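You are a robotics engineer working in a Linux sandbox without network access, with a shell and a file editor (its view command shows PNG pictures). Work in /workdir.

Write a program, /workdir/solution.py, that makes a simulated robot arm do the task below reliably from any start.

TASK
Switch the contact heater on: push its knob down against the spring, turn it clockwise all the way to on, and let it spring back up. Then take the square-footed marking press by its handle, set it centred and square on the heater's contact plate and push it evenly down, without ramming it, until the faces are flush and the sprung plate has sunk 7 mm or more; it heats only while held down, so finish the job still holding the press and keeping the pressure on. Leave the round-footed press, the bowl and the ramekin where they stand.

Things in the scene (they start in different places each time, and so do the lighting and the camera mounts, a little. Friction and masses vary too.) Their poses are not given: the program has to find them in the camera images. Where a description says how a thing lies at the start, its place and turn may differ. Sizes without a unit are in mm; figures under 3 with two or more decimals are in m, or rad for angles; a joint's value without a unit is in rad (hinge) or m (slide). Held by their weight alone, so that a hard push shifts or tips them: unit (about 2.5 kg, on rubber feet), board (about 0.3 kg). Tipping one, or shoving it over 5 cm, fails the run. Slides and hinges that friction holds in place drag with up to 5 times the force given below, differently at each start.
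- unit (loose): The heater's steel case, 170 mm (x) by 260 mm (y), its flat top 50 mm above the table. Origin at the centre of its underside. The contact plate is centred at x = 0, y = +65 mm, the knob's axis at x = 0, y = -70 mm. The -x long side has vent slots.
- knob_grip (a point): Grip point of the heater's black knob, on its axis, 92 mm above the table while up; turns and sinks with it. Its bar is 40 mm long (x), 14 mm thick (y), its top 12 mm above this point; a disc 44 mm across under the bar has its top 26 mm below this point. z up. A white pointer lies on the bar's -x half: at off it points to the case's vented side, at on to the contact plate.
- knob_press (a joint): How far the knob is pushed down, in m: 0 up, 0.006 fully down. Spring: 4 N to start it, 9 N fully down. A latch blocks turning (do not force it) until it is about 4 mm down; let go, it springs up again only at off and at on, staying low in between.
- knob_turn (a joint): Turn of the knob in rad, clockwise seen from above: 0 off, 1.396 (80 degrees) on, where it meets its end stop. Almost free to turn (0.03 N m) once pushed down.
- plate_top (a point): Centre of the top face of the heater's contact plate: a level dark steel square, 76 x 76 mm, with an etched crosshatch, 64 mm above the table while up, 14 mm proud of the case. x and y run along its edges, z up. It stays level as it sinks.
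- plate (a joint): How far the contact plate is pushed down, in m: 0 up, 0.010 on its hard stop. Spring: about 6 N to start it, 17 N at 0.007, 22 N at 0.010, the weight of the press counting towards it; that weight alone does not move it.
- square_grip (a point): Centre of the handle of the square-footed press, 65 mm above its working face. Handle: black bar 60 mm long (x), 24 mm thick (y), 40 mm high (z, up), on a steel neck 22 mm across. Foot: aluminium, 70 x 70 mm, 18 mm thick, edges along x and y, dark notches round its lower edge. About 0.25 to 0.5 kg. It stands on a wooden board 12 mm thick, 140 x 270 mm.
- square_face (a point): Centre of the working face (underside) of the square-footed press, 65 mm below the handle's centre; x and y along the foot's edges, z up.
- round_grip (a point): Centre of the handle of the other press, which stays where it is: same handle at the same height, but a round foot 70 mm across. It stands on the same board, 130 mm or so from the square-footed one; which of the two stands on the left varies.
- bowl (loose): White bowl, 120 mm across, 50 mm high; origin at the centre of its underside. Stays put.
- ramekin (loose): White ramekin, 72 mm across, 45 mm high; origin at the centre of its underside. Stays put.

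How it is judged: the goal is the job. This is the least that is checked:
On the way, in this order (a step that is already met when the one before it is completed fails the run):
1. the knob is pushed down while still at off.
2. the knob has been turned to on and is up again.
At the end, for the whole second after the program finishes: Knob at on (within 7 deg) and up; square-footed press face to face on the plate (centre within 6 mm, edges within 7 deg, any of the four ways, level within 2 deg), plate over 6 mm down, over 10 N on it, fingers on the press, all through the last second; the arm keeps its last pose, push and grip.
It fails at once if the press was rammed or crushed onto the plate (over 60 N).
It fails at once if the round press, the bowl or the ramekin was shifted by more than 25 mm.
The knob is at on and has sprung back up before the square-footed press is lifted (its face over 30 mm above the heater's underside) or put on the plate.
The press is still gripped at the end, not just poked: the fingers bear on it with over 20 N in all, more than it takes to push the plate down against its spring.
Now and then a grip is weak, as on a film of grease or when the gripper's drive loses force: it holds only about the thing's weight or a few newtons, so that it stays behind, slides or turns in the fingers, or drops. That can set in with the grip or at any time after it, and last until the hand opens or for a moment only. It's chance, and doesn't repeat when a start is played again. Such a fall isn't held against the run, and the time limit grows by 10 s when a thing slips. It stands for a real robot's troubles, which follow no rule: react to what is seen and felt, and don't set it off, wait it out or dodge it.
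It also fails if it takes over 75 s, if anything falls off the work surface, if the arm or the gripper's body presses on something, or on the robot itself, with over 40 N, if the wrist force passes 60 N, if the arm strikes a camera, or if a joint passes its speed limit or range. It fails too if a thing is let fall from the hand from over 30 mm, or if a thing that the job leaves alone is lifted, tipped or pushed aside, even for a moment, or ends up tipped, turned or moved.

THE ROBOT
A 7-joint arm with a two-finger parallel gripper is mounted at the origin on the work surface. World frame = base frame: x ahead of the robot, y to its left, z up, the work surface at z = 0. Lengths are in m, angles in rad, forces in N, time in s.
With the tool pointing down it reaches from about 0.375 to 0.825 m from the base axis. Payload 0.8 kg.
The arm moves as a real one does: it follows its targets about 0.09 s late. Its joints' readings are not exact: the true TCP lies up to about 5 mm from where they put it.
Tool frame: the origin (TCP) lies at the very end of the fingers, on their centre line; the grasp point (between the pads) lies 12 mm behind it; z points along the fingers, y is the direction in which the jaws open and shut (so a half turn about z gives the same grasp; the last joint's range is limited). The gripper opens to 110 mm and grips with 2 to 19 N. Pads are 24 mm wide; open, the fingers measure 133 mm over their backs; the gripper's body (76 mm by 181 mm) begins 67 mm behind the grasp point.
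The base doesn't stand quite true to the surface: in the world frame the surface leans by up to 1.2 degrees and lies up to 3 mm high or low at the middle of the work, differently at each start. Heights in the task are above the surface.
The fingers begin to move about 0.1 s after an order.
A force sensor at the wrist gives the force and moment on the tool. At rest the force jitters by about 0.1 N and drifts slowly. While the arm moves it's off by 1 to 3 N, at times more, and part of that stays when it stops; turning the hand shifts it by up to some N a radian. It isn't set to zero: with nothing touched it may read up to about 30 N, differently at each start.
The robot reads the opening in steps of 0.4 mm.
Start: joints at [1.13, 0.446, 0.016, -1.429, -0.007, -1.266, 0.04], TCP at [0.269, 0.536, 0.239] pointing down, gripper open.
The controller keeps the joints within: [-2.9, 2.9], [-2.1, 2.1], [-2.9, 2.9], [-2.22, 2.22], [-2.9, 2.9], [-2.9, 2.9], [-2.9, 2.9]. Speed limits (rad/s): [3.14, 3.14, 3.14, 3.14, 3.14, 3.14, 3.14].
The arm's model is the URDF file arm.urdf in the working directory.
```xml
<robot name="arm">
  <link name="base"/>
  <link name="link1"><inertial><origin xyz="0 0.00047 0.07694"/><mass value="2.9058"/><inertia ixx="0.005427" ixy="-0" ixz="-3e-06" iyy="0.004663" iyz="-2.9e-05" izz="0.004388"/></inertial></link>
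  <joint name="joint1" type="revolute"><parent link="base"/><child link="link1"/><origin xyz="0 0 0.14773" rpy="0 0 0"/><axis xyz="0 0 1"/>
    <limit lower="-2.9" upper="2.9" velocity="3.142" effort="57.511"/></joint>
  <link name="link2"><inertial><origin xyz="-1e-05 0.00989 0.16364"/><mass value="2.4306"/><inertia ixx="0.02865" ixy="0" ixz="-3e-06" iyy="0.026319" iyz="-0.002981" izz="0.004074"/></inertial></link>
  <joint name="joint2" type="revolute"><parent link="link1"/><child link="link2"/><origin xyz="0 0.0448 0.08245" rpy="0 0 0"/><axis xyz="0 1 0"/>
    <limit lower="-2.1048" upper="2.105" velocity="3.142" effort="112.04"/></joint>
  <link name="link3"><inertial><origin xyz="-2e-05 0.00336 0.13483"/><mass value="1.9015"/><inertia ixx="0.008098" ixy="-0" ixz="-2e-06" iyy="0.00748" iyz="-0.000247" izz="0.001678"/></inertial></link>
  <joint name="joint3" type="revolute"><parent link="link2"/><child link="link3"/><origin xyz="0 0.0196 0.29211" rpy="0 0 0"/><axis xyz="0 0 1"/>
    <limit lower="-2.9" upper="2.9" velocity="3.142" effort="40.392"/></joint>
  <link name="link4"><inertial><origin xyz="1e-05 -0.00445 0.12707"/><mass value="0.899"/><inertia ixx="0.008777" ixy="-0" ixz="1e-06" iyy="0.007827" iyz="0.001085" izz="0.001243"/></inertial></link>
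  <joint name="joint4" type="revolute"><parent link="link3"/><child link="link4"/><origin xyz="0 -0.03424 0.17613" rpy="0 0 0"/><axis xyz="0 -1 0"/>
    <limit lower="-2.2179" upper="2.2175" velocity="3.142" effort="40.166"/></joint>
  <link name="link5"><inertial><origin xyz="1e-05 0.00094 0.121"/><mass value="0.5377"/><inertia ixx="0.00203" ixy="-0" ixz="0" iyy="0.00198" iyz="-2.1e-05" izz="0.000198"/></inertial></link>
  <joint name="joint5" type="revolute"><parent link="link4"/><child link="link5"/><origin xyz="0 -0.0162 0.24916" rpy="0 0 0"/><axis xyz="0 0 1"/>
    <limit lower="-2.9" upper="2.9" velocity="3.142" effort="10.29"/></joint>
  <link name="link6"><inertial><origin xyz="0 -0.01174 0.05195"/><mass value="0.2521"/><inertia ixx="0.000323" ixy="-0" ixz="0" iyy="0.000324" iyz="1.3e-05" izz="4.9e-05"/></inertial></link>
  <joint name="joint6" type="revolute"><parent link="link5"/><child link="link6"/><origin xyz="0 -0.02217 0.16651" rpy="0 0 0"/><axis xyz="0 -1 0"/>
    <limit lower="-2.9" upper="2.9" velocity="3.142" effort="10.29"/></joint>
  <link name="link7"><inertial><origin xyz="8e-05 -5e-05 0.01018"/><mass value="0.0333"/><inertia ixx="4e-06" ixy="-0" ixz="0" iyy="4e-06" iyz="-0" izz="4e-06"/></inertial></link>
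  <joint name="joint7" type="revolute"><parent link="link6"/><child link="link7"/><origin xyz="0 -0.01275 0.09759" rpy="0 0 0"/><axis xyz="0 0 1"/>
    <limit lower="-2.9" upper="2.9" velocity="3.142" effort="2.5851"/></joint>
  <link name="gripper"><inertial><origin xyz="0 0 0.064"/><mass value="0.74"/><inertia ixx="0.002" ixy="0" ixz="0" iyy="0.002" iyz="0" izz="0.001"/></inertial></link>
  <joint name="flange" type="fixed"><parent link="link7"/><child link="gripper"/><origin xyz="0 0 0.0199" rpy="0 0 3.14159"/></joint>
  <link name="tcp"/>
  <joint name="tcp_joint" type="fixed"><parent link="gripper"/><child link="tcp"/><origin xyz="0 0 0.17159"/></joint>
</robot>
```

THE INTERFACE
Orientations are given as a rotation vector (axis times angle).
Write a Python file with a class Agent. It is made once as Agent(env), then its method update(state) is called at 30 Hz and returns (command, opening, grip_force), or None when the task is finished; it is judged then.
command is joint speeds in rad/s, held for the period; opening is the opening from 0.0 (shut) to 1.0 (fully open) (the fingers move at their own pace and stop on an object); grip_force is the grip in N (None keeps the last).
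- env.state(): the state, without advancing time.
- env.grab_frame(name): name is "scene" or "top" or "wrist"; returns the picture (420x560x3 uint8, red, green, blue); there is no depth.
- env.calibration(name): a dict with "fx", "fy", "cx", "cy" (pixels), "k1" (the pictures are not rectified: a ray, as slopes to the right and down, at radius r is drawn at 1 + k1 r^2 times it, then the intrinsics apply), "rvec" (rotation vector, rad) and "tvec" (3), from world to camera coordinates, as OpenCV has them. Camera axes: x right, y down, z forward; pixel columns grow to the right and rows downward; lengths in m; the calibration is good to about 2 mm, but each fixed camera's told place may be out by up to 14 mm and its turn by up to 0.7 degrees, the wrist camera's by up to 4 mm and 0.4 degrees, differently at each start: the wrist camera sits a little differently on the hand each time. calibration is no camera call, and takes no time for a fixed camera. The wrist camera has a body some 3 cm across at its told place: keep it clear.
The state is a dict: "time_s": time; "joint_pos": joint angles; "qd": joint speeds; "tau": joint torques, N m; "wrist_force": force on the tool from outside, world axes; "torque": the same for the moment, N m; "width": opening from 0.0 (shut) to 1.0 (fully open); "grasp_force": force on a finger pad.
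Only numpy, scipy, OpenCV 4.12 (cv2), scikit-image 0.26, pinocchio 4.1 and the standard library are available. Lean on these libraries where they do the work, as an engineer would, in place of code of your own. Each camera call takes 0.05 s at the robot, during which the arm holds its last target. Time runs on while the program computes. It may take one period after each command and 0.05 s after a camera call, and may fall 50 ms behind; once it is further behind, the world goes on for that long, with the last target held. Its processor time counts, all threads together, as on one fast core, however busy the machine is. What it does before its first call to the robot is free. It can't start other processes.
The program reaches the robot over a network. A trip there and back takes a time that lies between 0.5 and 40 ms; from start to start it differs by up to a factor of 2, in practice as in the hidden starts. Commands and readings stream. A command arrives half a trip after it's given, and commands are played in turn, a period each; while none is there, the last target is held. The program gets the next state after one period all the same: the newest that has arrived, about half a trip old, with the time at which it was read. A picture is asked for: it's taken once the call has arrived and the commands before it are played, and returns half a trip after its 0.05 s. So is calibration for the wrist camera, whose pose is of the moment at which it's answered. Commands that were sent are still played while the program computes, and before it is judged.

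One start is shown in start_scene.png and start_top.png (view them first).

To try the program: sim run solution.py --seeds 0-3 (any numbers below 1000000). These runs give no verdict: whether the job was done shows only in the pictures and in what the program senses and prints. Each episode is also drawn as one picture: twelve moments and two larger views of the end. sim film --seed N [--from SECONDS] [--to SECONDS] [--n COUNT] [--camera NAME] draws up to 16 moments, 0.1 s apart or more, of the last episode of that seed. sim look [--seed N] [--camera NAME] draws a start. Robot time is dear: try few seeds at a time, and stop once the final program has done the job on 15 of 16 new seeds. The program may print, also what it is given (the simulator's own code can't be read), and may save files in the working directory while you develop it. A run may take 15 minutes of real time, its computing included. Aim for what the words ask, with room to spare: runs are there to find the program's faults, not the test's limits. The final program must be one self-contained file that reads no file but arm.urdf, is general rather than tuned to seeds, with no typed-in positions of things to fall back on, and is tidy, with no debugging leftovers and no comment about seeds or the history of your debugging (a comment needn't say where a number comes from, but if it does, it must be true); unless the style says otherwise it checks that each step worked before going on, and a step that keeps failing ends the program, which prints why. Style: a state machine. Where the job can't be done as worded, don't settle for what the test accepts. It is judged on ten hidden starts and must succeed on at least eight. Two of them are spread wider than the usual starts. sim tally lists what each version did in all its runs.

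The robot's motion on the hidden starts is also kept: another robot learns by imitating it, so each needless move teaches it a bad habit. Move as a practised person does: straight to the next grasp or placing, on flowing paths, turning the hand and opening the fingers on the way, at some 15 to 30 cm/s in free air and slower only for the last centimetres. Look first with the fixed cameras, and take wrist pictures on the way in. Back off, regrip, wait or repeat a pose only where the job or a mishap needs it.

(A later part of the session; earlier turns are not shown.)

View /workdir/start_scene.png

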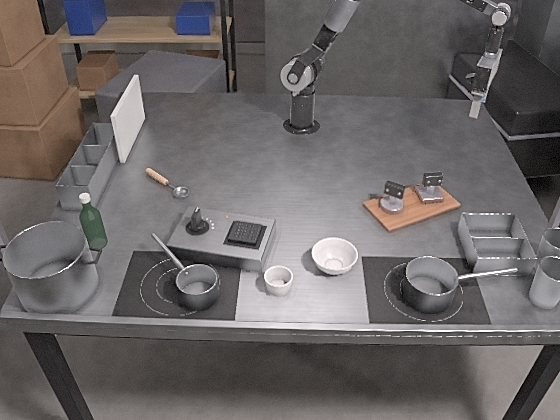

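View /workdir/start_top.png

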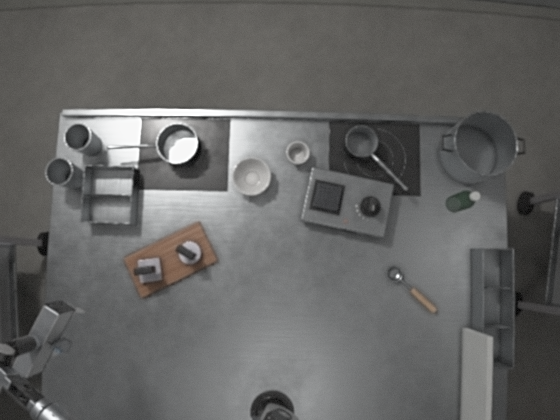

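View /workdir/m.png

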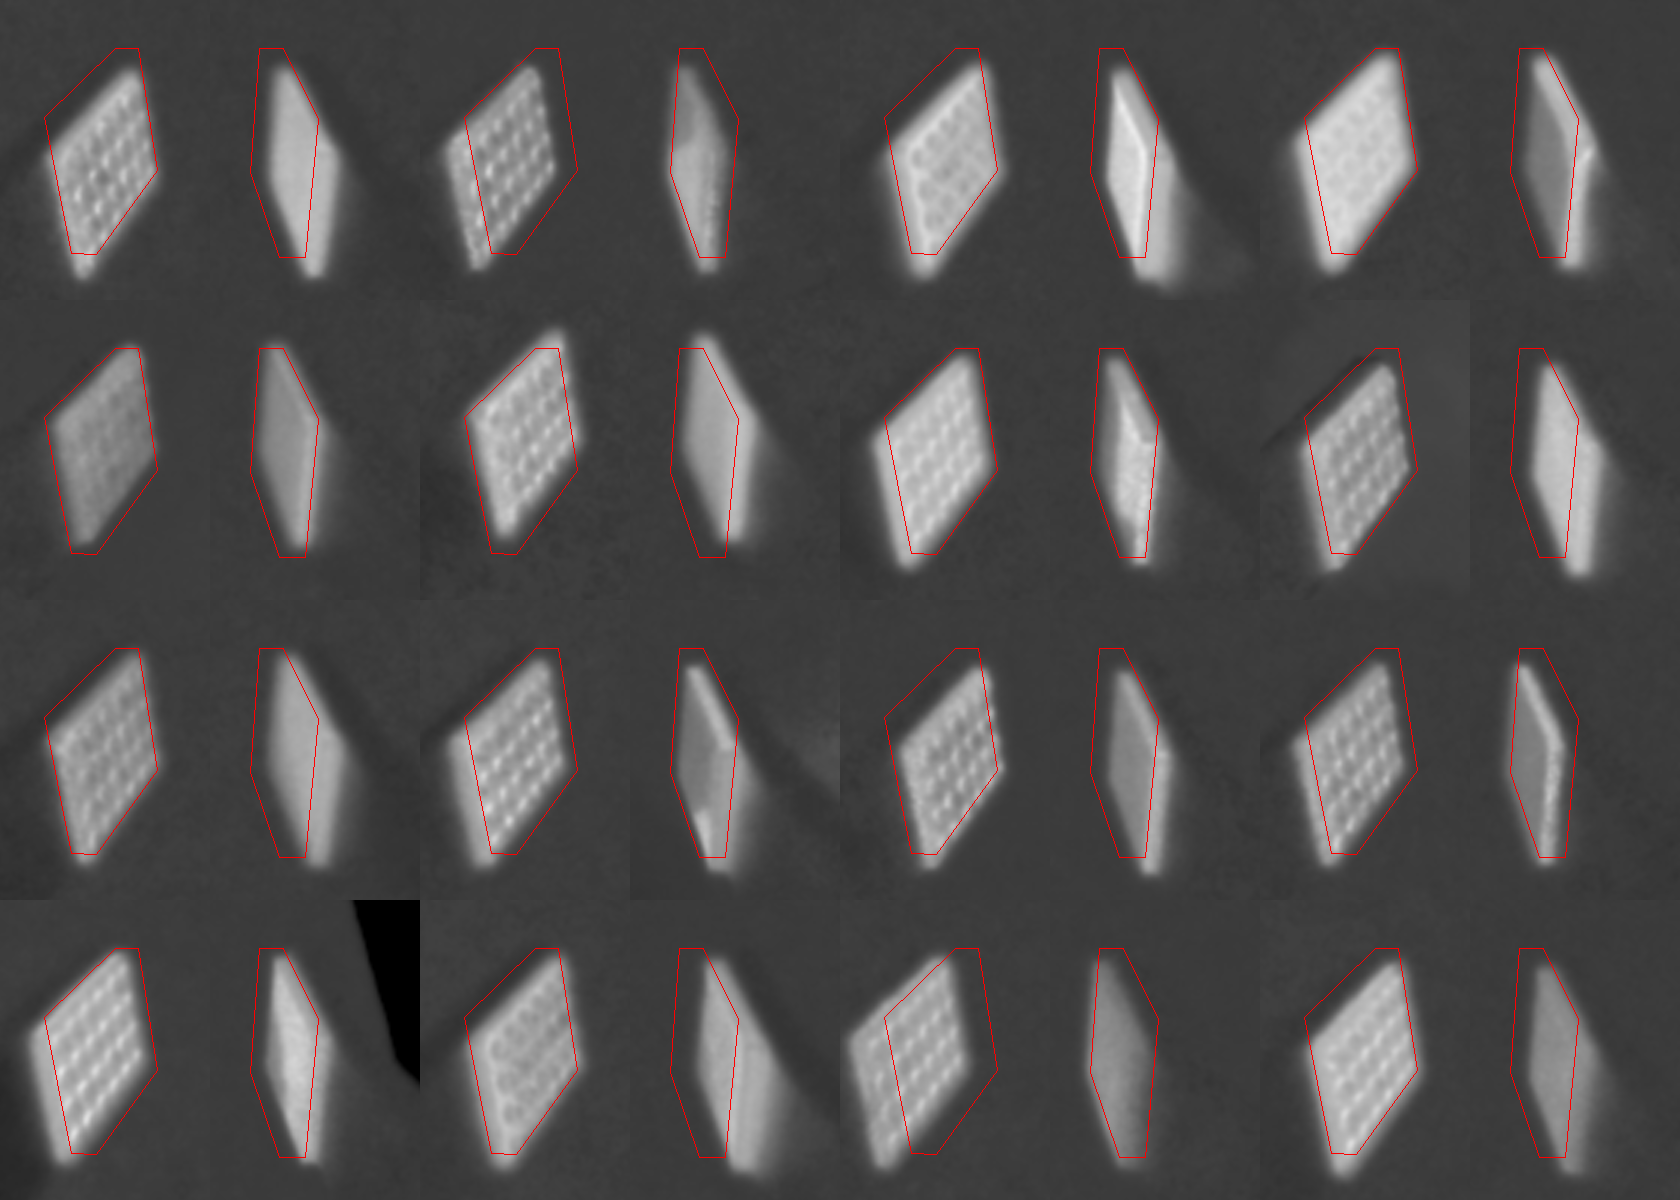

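```bash
cd /workdir; cat > t4.py <<'E'
import pickle,glob,numpy as np,cv2
# back-project a few hand-picked pixels, for the survey only
def bp(k,u,z):
    K=np.array([[k['fx'],0,k['cx']],[0,k['fy'],k['cy']],[0,0,1]])
    r=cv2.undistortPoints(np.array([[u]],float),K,np.array([k['k1'],0,0,0]))[0,0]
    R=cv2.Rodrigues(k['rvec'])[0];C=-R.T@k['tvec'];d=R.T@np.r_[r,1];return C+d*(z-C[2])/d[2]
F=sorted(glob.glob('data/s_*.pkl'))
for i,us in ((0,[(217,265),(174,251),(314,192)]),(1,[(352,208),(309,219),(212,246)])):
    k=pickle.load(open(F[i],'rb'))['top'][1]
    print([bp(k,u,z).round(3) for u,z in zip(us,(.07,.064,.04))])
E
python t4.py
```

```text
[array([0.451, 0.15 , 0.07 ]), array([0.494, 0.281, 0.064]), array([ 0.671, -0.145,  0.04 ])]
[array([ 0.602, -0.232,  0.07 ]), array([ 0.572, -0.102,  0.064]), array([0.496, 0.198, 0.04 ])]
```

```bash
cd /workdir; cat > survey.py <<'E'
import numpy as np, pickle, time, pinocchio as pin
DT=1/30
class Agent:
    def __init__(s, env):
        s.env=env; s.m=pin.buildModelFromUrdf('arm.urdf'); s.d=s.m.createData(); s.f=s.m.getFrameId('tcp'); s.g=None; s.log=[]; s.pics=[]
    def fk(s,q):
        pin.framesForwardKinematics(s.m,s.d,q); return s.d.oMf[s.f].copy()
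    def step(s,p):
        c,n=np.cos(p[3]),np.sin(p[3]); R=np.array([[c,n,0],[n,-c,0],[0,0,-1.]])
        q=s.q.copy()
        for i in range(2):
            T=s.fk(q); e=np.r_[p[:3]-T.translation,pin.log3(R@T.rotation.T)]
            J=pin.computeFrameJacobian(s.m,s.d,q,s.f,pin.LOCAL_WORLD_ALIGNED)
            Ji=np.linalg.pinv(J); z=np.zeros(7); z[2]=-0.05*q[2]
            q+=Ji@e+(z-Ji@J@z)
        v=(q-s.q)/DT; s.q=q; return v
    def pic(s):
        t0=s.st['time_s']; im=s.env.grab_frame('wrist'); st=s.env.state(); k=s.env.calibration('wrist')
        s.pics.append(dict(im=im,st=st,k=k,t0=t0,t2=s.env.state()['time_s'],n=len(s.log)))
    def move(s,p,T,at=()):
        a=s.p.copy(); n=int(T/DT)
        for i in range(1,n+1):
            u=i/n; s.p=a+(np.array(p)-a)*(10*u**3-15*u**4+6*u**5)
            yield s.step(s.p)
            if i in [int(x*n) for x in at]: s.pic()
        for i in range(10): yield np.zeros(7)
        s.pic()
    def run(s):
        s.q=s.st['joint_pos'].copy(); T=s.fk(s.q); s.p=np.r_[T.translation,np.arctan2(T.rotation[1,0],T.rotation[0,0])]
        s.w=1.; s.pic(); s.w=.5
        A=s.env.calibration('top')['tvec'][0]<-.02
        k,pl,pr=([.451,.15],[.494,.281],[.671,-.145]) if A else ([.602,-.232],[.572,-.102],[.496,.198])
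        y=np.arctan2(pl[1]-k[1],pl[0]-k[0])-np.pi/2
        yield from s.move(k+[.19,y],3,(.6,.8))
        yield from s.move(k+[.135,y],.8,(.5,))
        yield from s.move(k+[.135,y-1.4],1.5)
        yield from s.move(pr+[.18,0],2.5,(.7,))
        yield from s.move(pr+[.125,0 if A else -1.5],1.5)
        pickle.dump((s.log,s.pics),open(f'data/survey{int(not A)}.pkl','wb'))
    def update(s, st):
        s.st=st
        s.g=s.g or s.run()
        v=next(s.g,None)
        if v is None: return None
        s.log.append((st,s.q.copy(),s.p.copy()))
        return v,s.w,10.
E
time sim run survey.py --seeds 0-1; python -c "
import pickle,cv2,numpy as np
for j in 0,1:
    log,p=pickle.load(open(f'data/survey{j}.pkl','rb'))
    print([(round(x['t0'],3),round(x['st']['time_s'],3),round(x['t2'],3)) for x in p])
    ims=[x['im'][:,:,::-1] for x in p[1:]]
    cv2.imwrite(f'm{j}.png',np.vstack([np.hstack(ims[3*i:3*i+3]) for i in range(3)]))
"
```

View /workdir/m0.png

View /workdir/m1.png

```text
seed 0: ran (12.78 s)
  peaks (forces smoothed over 0.04 s; joint_speed as a share of its limit): {'wrist_N': 1.38, 'joint_speed': 0.53}
seed 1: ran (12.78 s)
  peaks (forces smoothed over 0.04 s; joint_speed as a share of its limit): {'wrist_N': 2.86, 'joint_speed': 0.56}
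seed 0 drawn, picture: /workdir/pics/film_18_0.png
seed 1 drawn, picture: /workdir/pics/film_18_1.png
2 run
[(0.0, 0.05, 0.05), (1.85, 1.9, 1.9), (2.5, 2.55, 2.55), (3.483, 3.542, 3.542), (3.942, 3.992, 3.992), (4.725, 4.775, 4.775), (6.608, 6.658, 6.658), (8.392, 8.442, 8.442), (9.542, 9.592, 9.592), (11.425, 11.483, 11.483)]
[(0.0, 0.05, 0.05), (1.85, 1.9, 1.9), (2.5, 2.558, 2.558), (3.492, 3.542, 3.542), (3.942, 3.992, 3.992), (4.725, 4.775, 4.775), (6.608, 6.658, 6.667), (8.4, 8.45, 8.45), (9.55, 9.6, 9.6), (11.433, 11.483, 11.483)]

real	1m2.517s
user	0m0.061s
sys	0m0.031s
```

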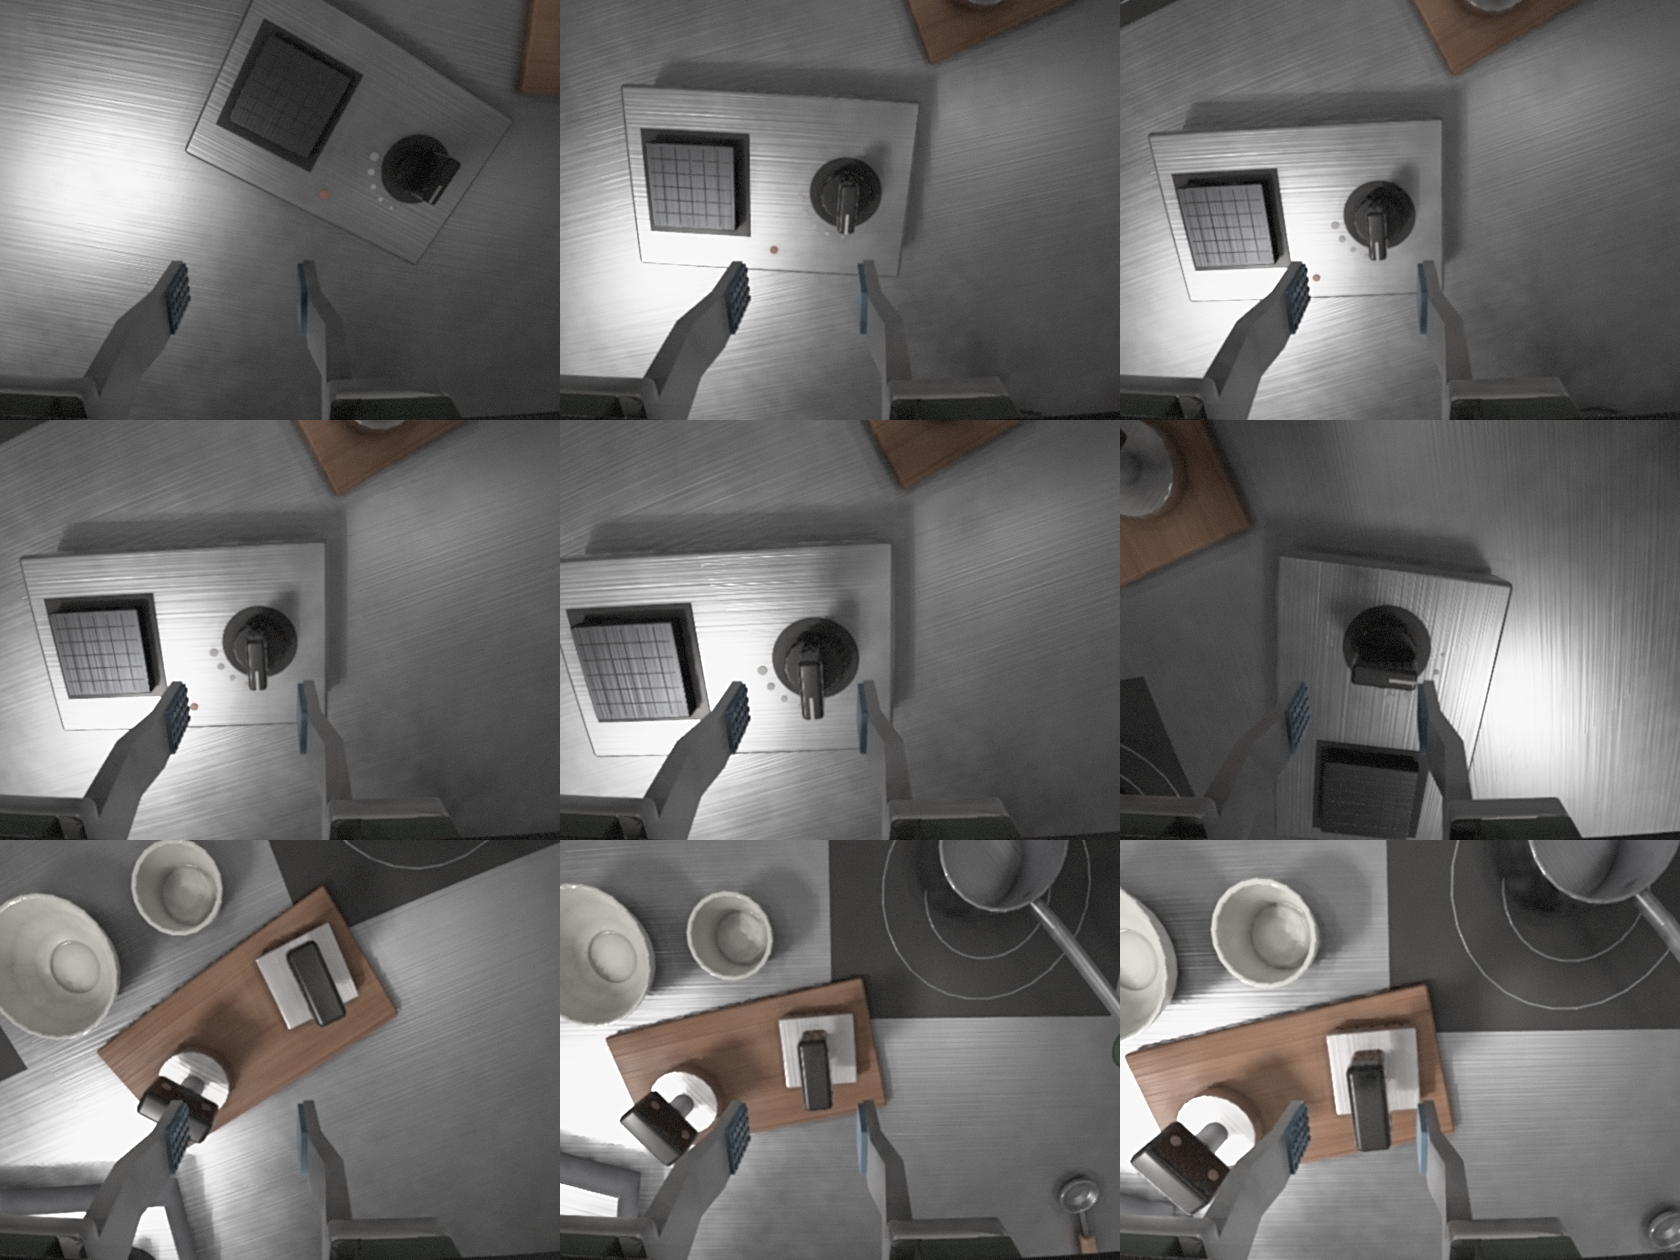

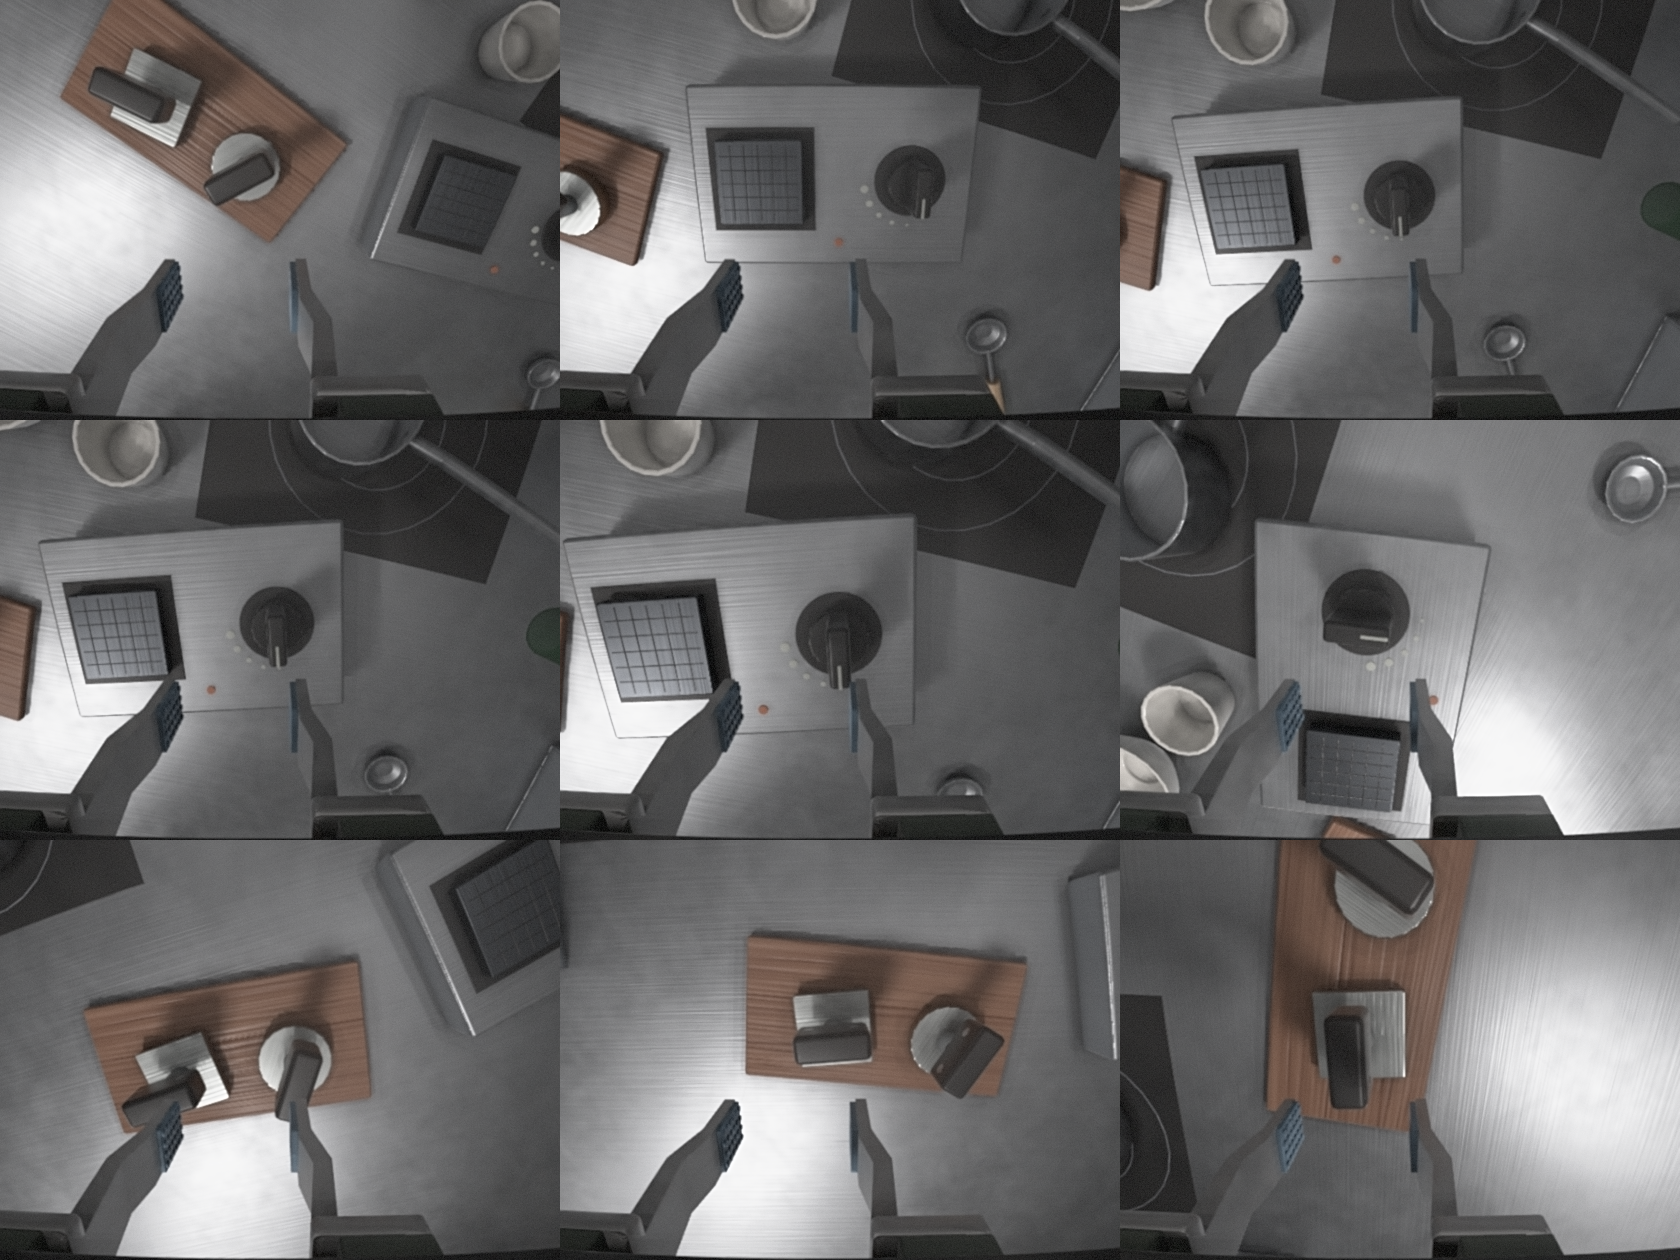

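```bash
cd /workdir; cat > vis.py <<'E'
from collections import namedtuple

import cv2
import numpy as np
import pinocchio as pin
from scipy.spatial.transform import Rotation

cv2.setNumThreads(1)

# ---------------------------------------------------------------- geometry


def pose(xyz=(0, 0, 0), yaw=0.0):
    """Homogeneous transform of a level frame."""
    T = np.eye(4)
    c, s = np.cos(yaw), np.sin(yaw)
    T[:2, :2] = [[c, -s], [s, c]]
    T[:3, 3] = xyz
    return T


def apply(T, points):
    return np.asarray(points) @ T[:3, :3].T + T[:3, 3]


def yaw_of(T):
    return np.arctan2(T[1, 0], T[0, 0])


def wrap(angle, period=2 * np.pi):
    return (angle + period / 2) % period - period / 2


def nudged(T, step):
    """T shifted by step[:3] and turned by step[3:] about its own origin, in world axes."""
    out = T.copy()
    out[:3, :3] = pin.exp3(np.asarray(step[3:], float)) @ T[:3, :3]
    out[:3, 3] += step[:3]
    return out


# ---------------------------------------------------------------- shape models

ANY, DARK, GREY, BLUE = range(4)  # how a face differs from what lies outside its edge
Model = namedtuple("Model", "edges boxes")  # edge rows: point, tangent, outward, look


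def rectangle(cx, cy, z, sx, sy, look, step, margin=0.003):
    """Edge samples round a level rectangle, leaving out its corners."""
    rows = []
    for ox, oy in ((1, 0), (-1, 0), (0, 1), (0, -1)):
        half = (sy if ox else sx) / 2 - margin
        for u in np.linspace(-half, half, max(2, round(2 * half / step) + 1)):
            rows.append([cx + ox * sx / 2 - oy * u, cy + oy * sy / 2 + ox * u, z,
                         -oy, ox, 0, ox, oy, 0, look])
    return np.array(rows)


def circle(cx, cy, z, diameter, look, step):
    angles = np.linspace(0, 2 * np.pi, round(np.pi * diameter / step), endpoint=False)
    return np.array([[cx + diameter / 2 * c, cy + diameter / 2 * s, z, -s, c, 0, c, s, 0, look]
                     for c, s in zip(np.cos(angles), np.sin(angles))])


def box(cx, cy, z0, z1, sx, sy):
    return np.array([[cx - sx / 2, cy - sy / 2, z0], [cx + sx / 2, cy + sy / 2, z1]])


def hidden(points, eye, boxes):
    """Which points lie behind one of the axis-aligned boxes, seen from eye."""
    ray = (eye - points)[:, None, None, :] + 1e-12
    t = (np.asarray(boxes)[None] - points[:, None, None, :]) / ray
    near, far = t.min(2).max(2), t.max(2).min(2)
    return (far > np.maximum(near, 0.004)).any(1)


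KNOB = np.array([0, -0.070, 0.092])
PLATE = np.array([0, 0.065, 0.064])
CASE_TOP = 0.050
SURROUND, DIAL = 0.096, 0.060  # the dark fields on the case round the plate and the knob
BOARD_TOP = 0.012
HANDLE = np.array([0, 0, 0.065])
FOOT, FOOT_TOP = 0.070, 0.018


def heater_model(step, knob_turned=False):
    bar = (0.024, 0.044) if knob_turned else (0.042, 0.016)
    return Model(np.vstack([rectangle(*PLATE[:2], CASE_TOP, SURROUND, SURROUND, DARK, step),
                            circle(*KNOB[:2], CASE_TOP, DIAL, DARK, step),
                            rectangle(0, 0, CASE_TOP, 0.170, 0.260, ANY, 4 * step, 0.015)]),
                 [box(*PLATE[:2], CASE_TOP, PLATE[2], 0.080, 0.080),
                  box(*KNOB[:2], CASE_TOP, 0.066, 0.038, 0.038),
                  box(*KNOB[:2], CASE_TOP, 0.105, *bar)])


def press_model(step, square=True):
    foot = (rectangle(0, 0, FOOT_TOP, FOOT, FOOT, ANY, step) if square
            else circle(0, 0, FOOT_TOP, FOOT, ANY, step))
    return Model(np.vstack([foot, rectangle(0, 0, 0.084, 0.060, 0.024, ANY, 1.5 * step, 0.005)]),
                 [box(0, 0, 0.044, 0.083, 0.061, 0.025), box(0, 0, FOOT_TOP, 0.044, 0.022, 0.022)])


def finger_boxes(gap):
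    """The room that the fingers and the gripper's body take up, in the tool frame."""
    return [box(0, 0, -0.150, -0.075, 0.080, 0.185)] + [
        b for s in (-1, 1) for b in (box(0, s * (gap / 2 + 0.005), -0.035, 0.002, 0.028, 0.014),
                                     box(0, s * (gap / 2 + 0.014), -0.080, -0.025, 0.036, 0.030))]


# ---------------------------------------------------------------- pictures

Fit = namedtuple("Fit", "pose support count")


def camera_pose(calibration):
    T = np.eye(4)
    T[:3, :3], T[:3, 3] = cv2.Rodrigues(calibration["rvec"])[0], calibration["tvec"]
    return np.linalg.inv(T)


class View:
    """A picture with its camera, in which shape models are searched for and fitted."""

    def __init__(self, image, calibration, camera, screens=()):
        c = calibration
        self.K = np.array([[c["fx"], 0, c["cx"]], [0, c["fy"], c["cy"]], [0, 0, 1]])
        self.k1 = c["k1"]
        self.camera = camera
        self.screens = list(screens)  # (pose, boxes) of things in front of the scene
        red, green, blue = cv2.split(cv2.GaussianBlur(image.astype(np.float32), (0, 0), 0.7) + 12)
        self.light = cv2.log(red + green + blue)
        self.warmth = cv2.log(red / blue)
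        self.slopes = cv2.merge([cv2.Sobel(layer, cv2.CV_32F, dx, 1 - dx, scale=0.125)
                                 for layer in (self.light, self.warmth) for dx in (1, 0)])

    def project(self, points):
        p = (points - self.camera[:3, 3]) @ self.camera[:3, :3]
        ray = p[..., :2] / np.maximum(p[..., 2:], 1e-3)
        ray = ray * (1 + self.k1 * np.minimum((ray ** 2).sum(-1, keepdims=True), 2))
        return ray * self.K.diagonal()[:2] + self.K[:2, 2]

    def on_plane(self, pixels, z):
        rays = cv2.undistortPoints(np.array(pixels, float).reshape(-1, 1, 2), self.K,
                                   np.array([self.k1, 0, 0, 0]))[:, 0]
        rays = np.c_[rays, np.ones(len(rays))] @ self.camera[:3, :3].T
        return self.camera[:3, 3] + rays * (z - self.camera[2, 3]) / rays[:, 2:]

    def visible(self, model, T):
        """The model's edge samples in plain sight: points, pixels, outward normals, looks."""
        edges, eye = model.edges, self.camera[:3, 3]
        points = apply(T, edges[:, :3])
        pixels = self.project(points)
        keep = ((pixels > 4) & (pixels < np.array(self.light.shape[::-1]) - 5)).all(1)
        for frame, boxes in [(T, model.boxes)] + self.screens:
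            if len(boxes):
                back = np.linalg.inv(frame)
                keep &= ~hidden(apply(back, points), apply(back, eye), boxes)
        edges, points, pixels = edges[keep], points[keep], pixels[keep]
        along = self.project(points + 1e-3 * edges[:, 3:6] @ T[:3, :3].T) - pixels
        outward = self.project(points + 1e-3 * edges[:, 6:9] @ T[:3, :3].T) - pixels
        normals = along[:, ::-1] * [1, -1] / np.linalg.norm(along, axis=1, keepdims=True)
        normals *= np.where((normals * outward).sum(1, keepdims=True) < 0, -1, 1)
        return edges[:, :3], pixels, normals, edges[:, 9].astype(int)

    def strength(self, pixels, normals, looks):
        """Edge strength at pixels (sample, try, 2) across each sample's normal."""
        g = cv2.remap(self.slopes, pixels.astype(np.float32), None, cv2.INTER_LINEAR)
        nx, ny = normals.astype(np.float32).T[:, :, None]
        light, warmth = g[..., 0] * nx + g[..., 1] * ny, g[..., 2] * nx + g[..., 3] * ny
        out = np.sqrt(light * light + 2 * warmth * warmth)
        for look, value in ((DARK, light), (GREY, 2 * warmth), (BLUE, 2 * warmth)):
            out[looks == look] = np.maximum(value[looks == look], 0)
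        return out

    def search(self, model, guess, reach, turns, step):
        """Best level shift (up to reach) and turn of the guess: (score, pose)."""
        span = np.arange(-round(reach / step), round(reach / step) + 1) * step
        shifts = np.stack(np.meshgrid(span, span, [0.0]), -1).reshape(-1, 3)
        best = (0.0, guess)
        for turn in turns:
            T = nudged(guess, [0, 0, 0, 0, 0, turn])
            local, pixels, normals, looks = self.visible(model, T)
            if len(local) < 12:
                continue
            points = apply(T, local)
            rates = np.stack([self.project(points + reach * axis) - self.project(points - reach * axis)
                              for axis in np.eye(3)[:2]], 1) / (2 * reach)
            tries = pixels[:, None].astype(np.float32) + shifts[:, :2].astype(np.float32) @ rates.astype(np.float32)
            edge = self.strength(tries, normals, looks)
            scores = (edge / (edge + 0.06)).sum(0) / max(len(local), 0.6 * len(model.edges))
            i = scores.argmax()
            if scores[i] > best[0]:
                best = (float(scores[i]), nudged(T, [*shifts[i], 0, 0, 0]))
        return best

    def fit(self, model, guess, spread, reaches=(4, 3, 2, 2), anchor=None):
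        """Robust edge fit; spread is the prior's deviation from anchor in shift and turn."""
        T, support, count = guess, 0.0, 0
        anchor = guess if anchor is None else anchor
        for reach in reaches:
            local, pixels, normals, looks = self.visible(model, T)
            count = len(local)
            if count < 8:
                return Fit(guess, 0.0, count)
            span = np.arange(-reach, reach + 0.01, 0.25)
            edge = self.strength(pixels[:, None] + span[:, None] * normals[:, None], normals, looks)
            peak = edge.max(1, keepdims=True)
            centre = span[(edge * np.exp(-0.5 * (span / reach) ** 2)).argmax(1)]
            crest = np.maximum(edge - 0.6 * peak, 0) * (np.abs(span - centre[:, None]) <= 1.25) + 1e-9
            miss = (crest * span).sum(1) / crest.sum(1)
            trust = np.clip(peak[:, 0] / 0.06, 0, 1) ** 2
            J = np.stack([((self.project(apply(nudged(T, 1e-4 * axis), local)) - pixels) * normals).sum(1)
                          for axis in np.eye(6)], 1) / 1e-4
            away = np.r_[T[:3, 3] - anchor[:3, 3], pin.log3(T[:3, :3] @ anchor[:3, :3].T)]
            stiffness, step = 1 / np.square(spread), np.zeros(6)
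            for _ in range(4):
                weight = trust / (1 + ((miss - J @ step) / (0.25 * reach)) ** 2)
                step = np.linalg.solve(J.T @ (J * weight[:, None]) + np.diag(stiffness),
                                       J.T @ (weight * miss) - stiffness * away)
            T = nudged(T, step)
            support = np.mean((np.abs(miss - J @ step) < 0.8) & (peak[:, 0] > 0.025))
        return Fit(T, float(support), count)
E
cat > tv.py <<'E'
import pickle,time,glob
from vis import *
import vis
np.set_printoptions(precision=4,suppress=True,linewidth=150)
m=pin.buildModelFromUrdf('arm.urdf');dd=m.createData();f=m.getFrameId('tcp')
def fk(q):
    pin.framesForwardKinematics(m,dd,q);return dd.oMf[f].homogeneous.copy()
def draw(im,v,model,T,col=(0,255,0),s=2):
    for p in v.visible(model,T)[1]: cv2.circle(im,tuple(np.round((p+.5)*s-.5).astype(int)),1,col,-1)
def big(im,s=2): return cv2.resize(im[:,:,::-1],None,fx=s,fy=s,interpolation=cv2.INTER_CUBIC)
def show(T): return np.r_[T[:3,3]*1000,np.degrees(Rotation.from_matrix(T[:3,:3]).as_euler('ZYX'))].round(1)
E
cat > t5.py <<'E'
from tv import *
out=[]
for j,(k,pl,pr,py) in enumerate((([.451,.15],[.494,.281],[.671,-.145],0),([.602,-.232],[.572,-.102],[.496,.198],1.5))):
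    log,pics=pickle.load(open(f'data/survey{j}.pkl','rb'))
    y=np.arctan2(pl[1]-k[1],pl[0]-k[0])-np.pi/2
    H=pose([*(np.add(k,pl)/2),0],y)
    for i,p in enumerate(pics[1:]):
        t=time.time()
        tool=fk(p['st']['joint_pos'])
        v=View(p['im'],p['k'],camera_pose(p['k']),[(tool,finger_boxes(p['st']['width']*.11))])
        t1=time.time()
        mod,G,c=(heater_model(.005),H,heater_model(.012)) if i<6 else (press_model(.004),pose([*pr,.012],py),press_model(.008))
        s,T=v.search(c,G,.035,np.radians([-6,-3,0,3,6]),.002)
        t2=time.time()
        F=v.fit(mod,T,[.02,.02,.02,.012,.012,.1],(6,4,3,2,2))
        print(j,i,round(s,2),show(F.pose),round(F.support,2),F.count,np.round([t1-t,t2-t1,time.time()-t2],3), np.linalg.norm((np.linalg.inv(tool)@camera_pose(p['k']))[:3,3]-[.0846,.0208,-.1524]).round(4))
        im=big(p['im']);draw(im,v,mod,F.pose)
        if i in (2,4,8): out.append(im[100:700,:900])
cv2.imwrite('m.png',np.vstack([np.hstack([out[i],out[i+3]]) for i in range(3)]))
E
python t5.py
```

View /workdir/m.png

```text
0 0 0.59 [464.7 205.1   1.3 -17.8  -0.    1.9] 0.7 141 [0.038 0.067 0.024] 0.0001
0 1 0.57 [461.2 215.4   0.4 -17.1   0.1   0.6] 0.62 128 [0.023 0.049 0.022] 0.0001
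0 2 0.58 [457.8 221.1   1.1 -15.7   0.6  -0.7] 0.54 110 [0.014 0.047 0.021] 0.0001
0 3 0.55 [458.2 221.2  -5.  -15.2   0.5   0.4] 0.64 97 [0.012 0.046 0.021] 0.0
0 4 0.54 [458.8 221.1   1.3 -15.2   0.2  -0.1] 0.65 83 [0.013 0.042 0.021] 0.0001
0 5 0.24 [456.8 219.5  -1.  -15.7  -0.1  -0. ] 0.49 43 [0.008 0.023 0.019] 0.0
0 6 0.76 [ 668.5 -152.2   12.9    6.9   -0.4    0. ] 0.83 84 [0.013 0.036 0.02 ] 0.0001
0 7 0.74 [ 658.8 -146.2   12.     4.5    0.1    0.4] 0.79 84 [0.009 0.034 0.019] 0.0001
0 8 0.73 [ 658.7 -146.4   12.7    4.3    0.2    0.4] 0.84 68 [0.01  0.032 0.019] 0.0001
1 0 0.39 [ 595.7 -197.9    0.2   14.6    0.    -0.5] 0.58 95 [0.03  0.049 0.028] 0.0001
1 1 0.54 [ 596.6 -193.3   -5.1   15.6    0.7    1.2] 0.63 145 [0.014 0.054 0.024] 0.0
1 2 0.55 [ 591.5 -181.6   -5.9   16.5    0.6    0.5] 0.53 125 [0.009 0.046 0.021] 0.0001
1 3 0.51 [ 591.1 -183.5   -6.7   16.3    0.7   -0.3] 0.56 110 [0.008 0.051 0.022] 0.0001
1 4 0.44 [ 592.4 -183.    -1.9   16.3    0.4   -0.4] 0.56 97 [0.015 0.042 0.022] 0.0
1 5 0.2 [ 594.  -186.5   -6.4   17.8   -0.2    0.3] 0.39 49 [0.008 0.025 0.02 ] 0.0001
1 6 0.66 [499.2 194.5  12.5  96.8   0.3   1.1] 0.9 61 [0.009 0.027 0.017] 0.0001
1 7 0.62 [504.3 182.2   1.5  94.6   0.1   0.6] 0.83 65 [0.008 0.027 0.016] 0.0
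1 8 0.64 [507.7 181.6  10.1  94.8  -0.    0.1] 0.85 82 [0.013 0.03  0.018] 0.0001
```

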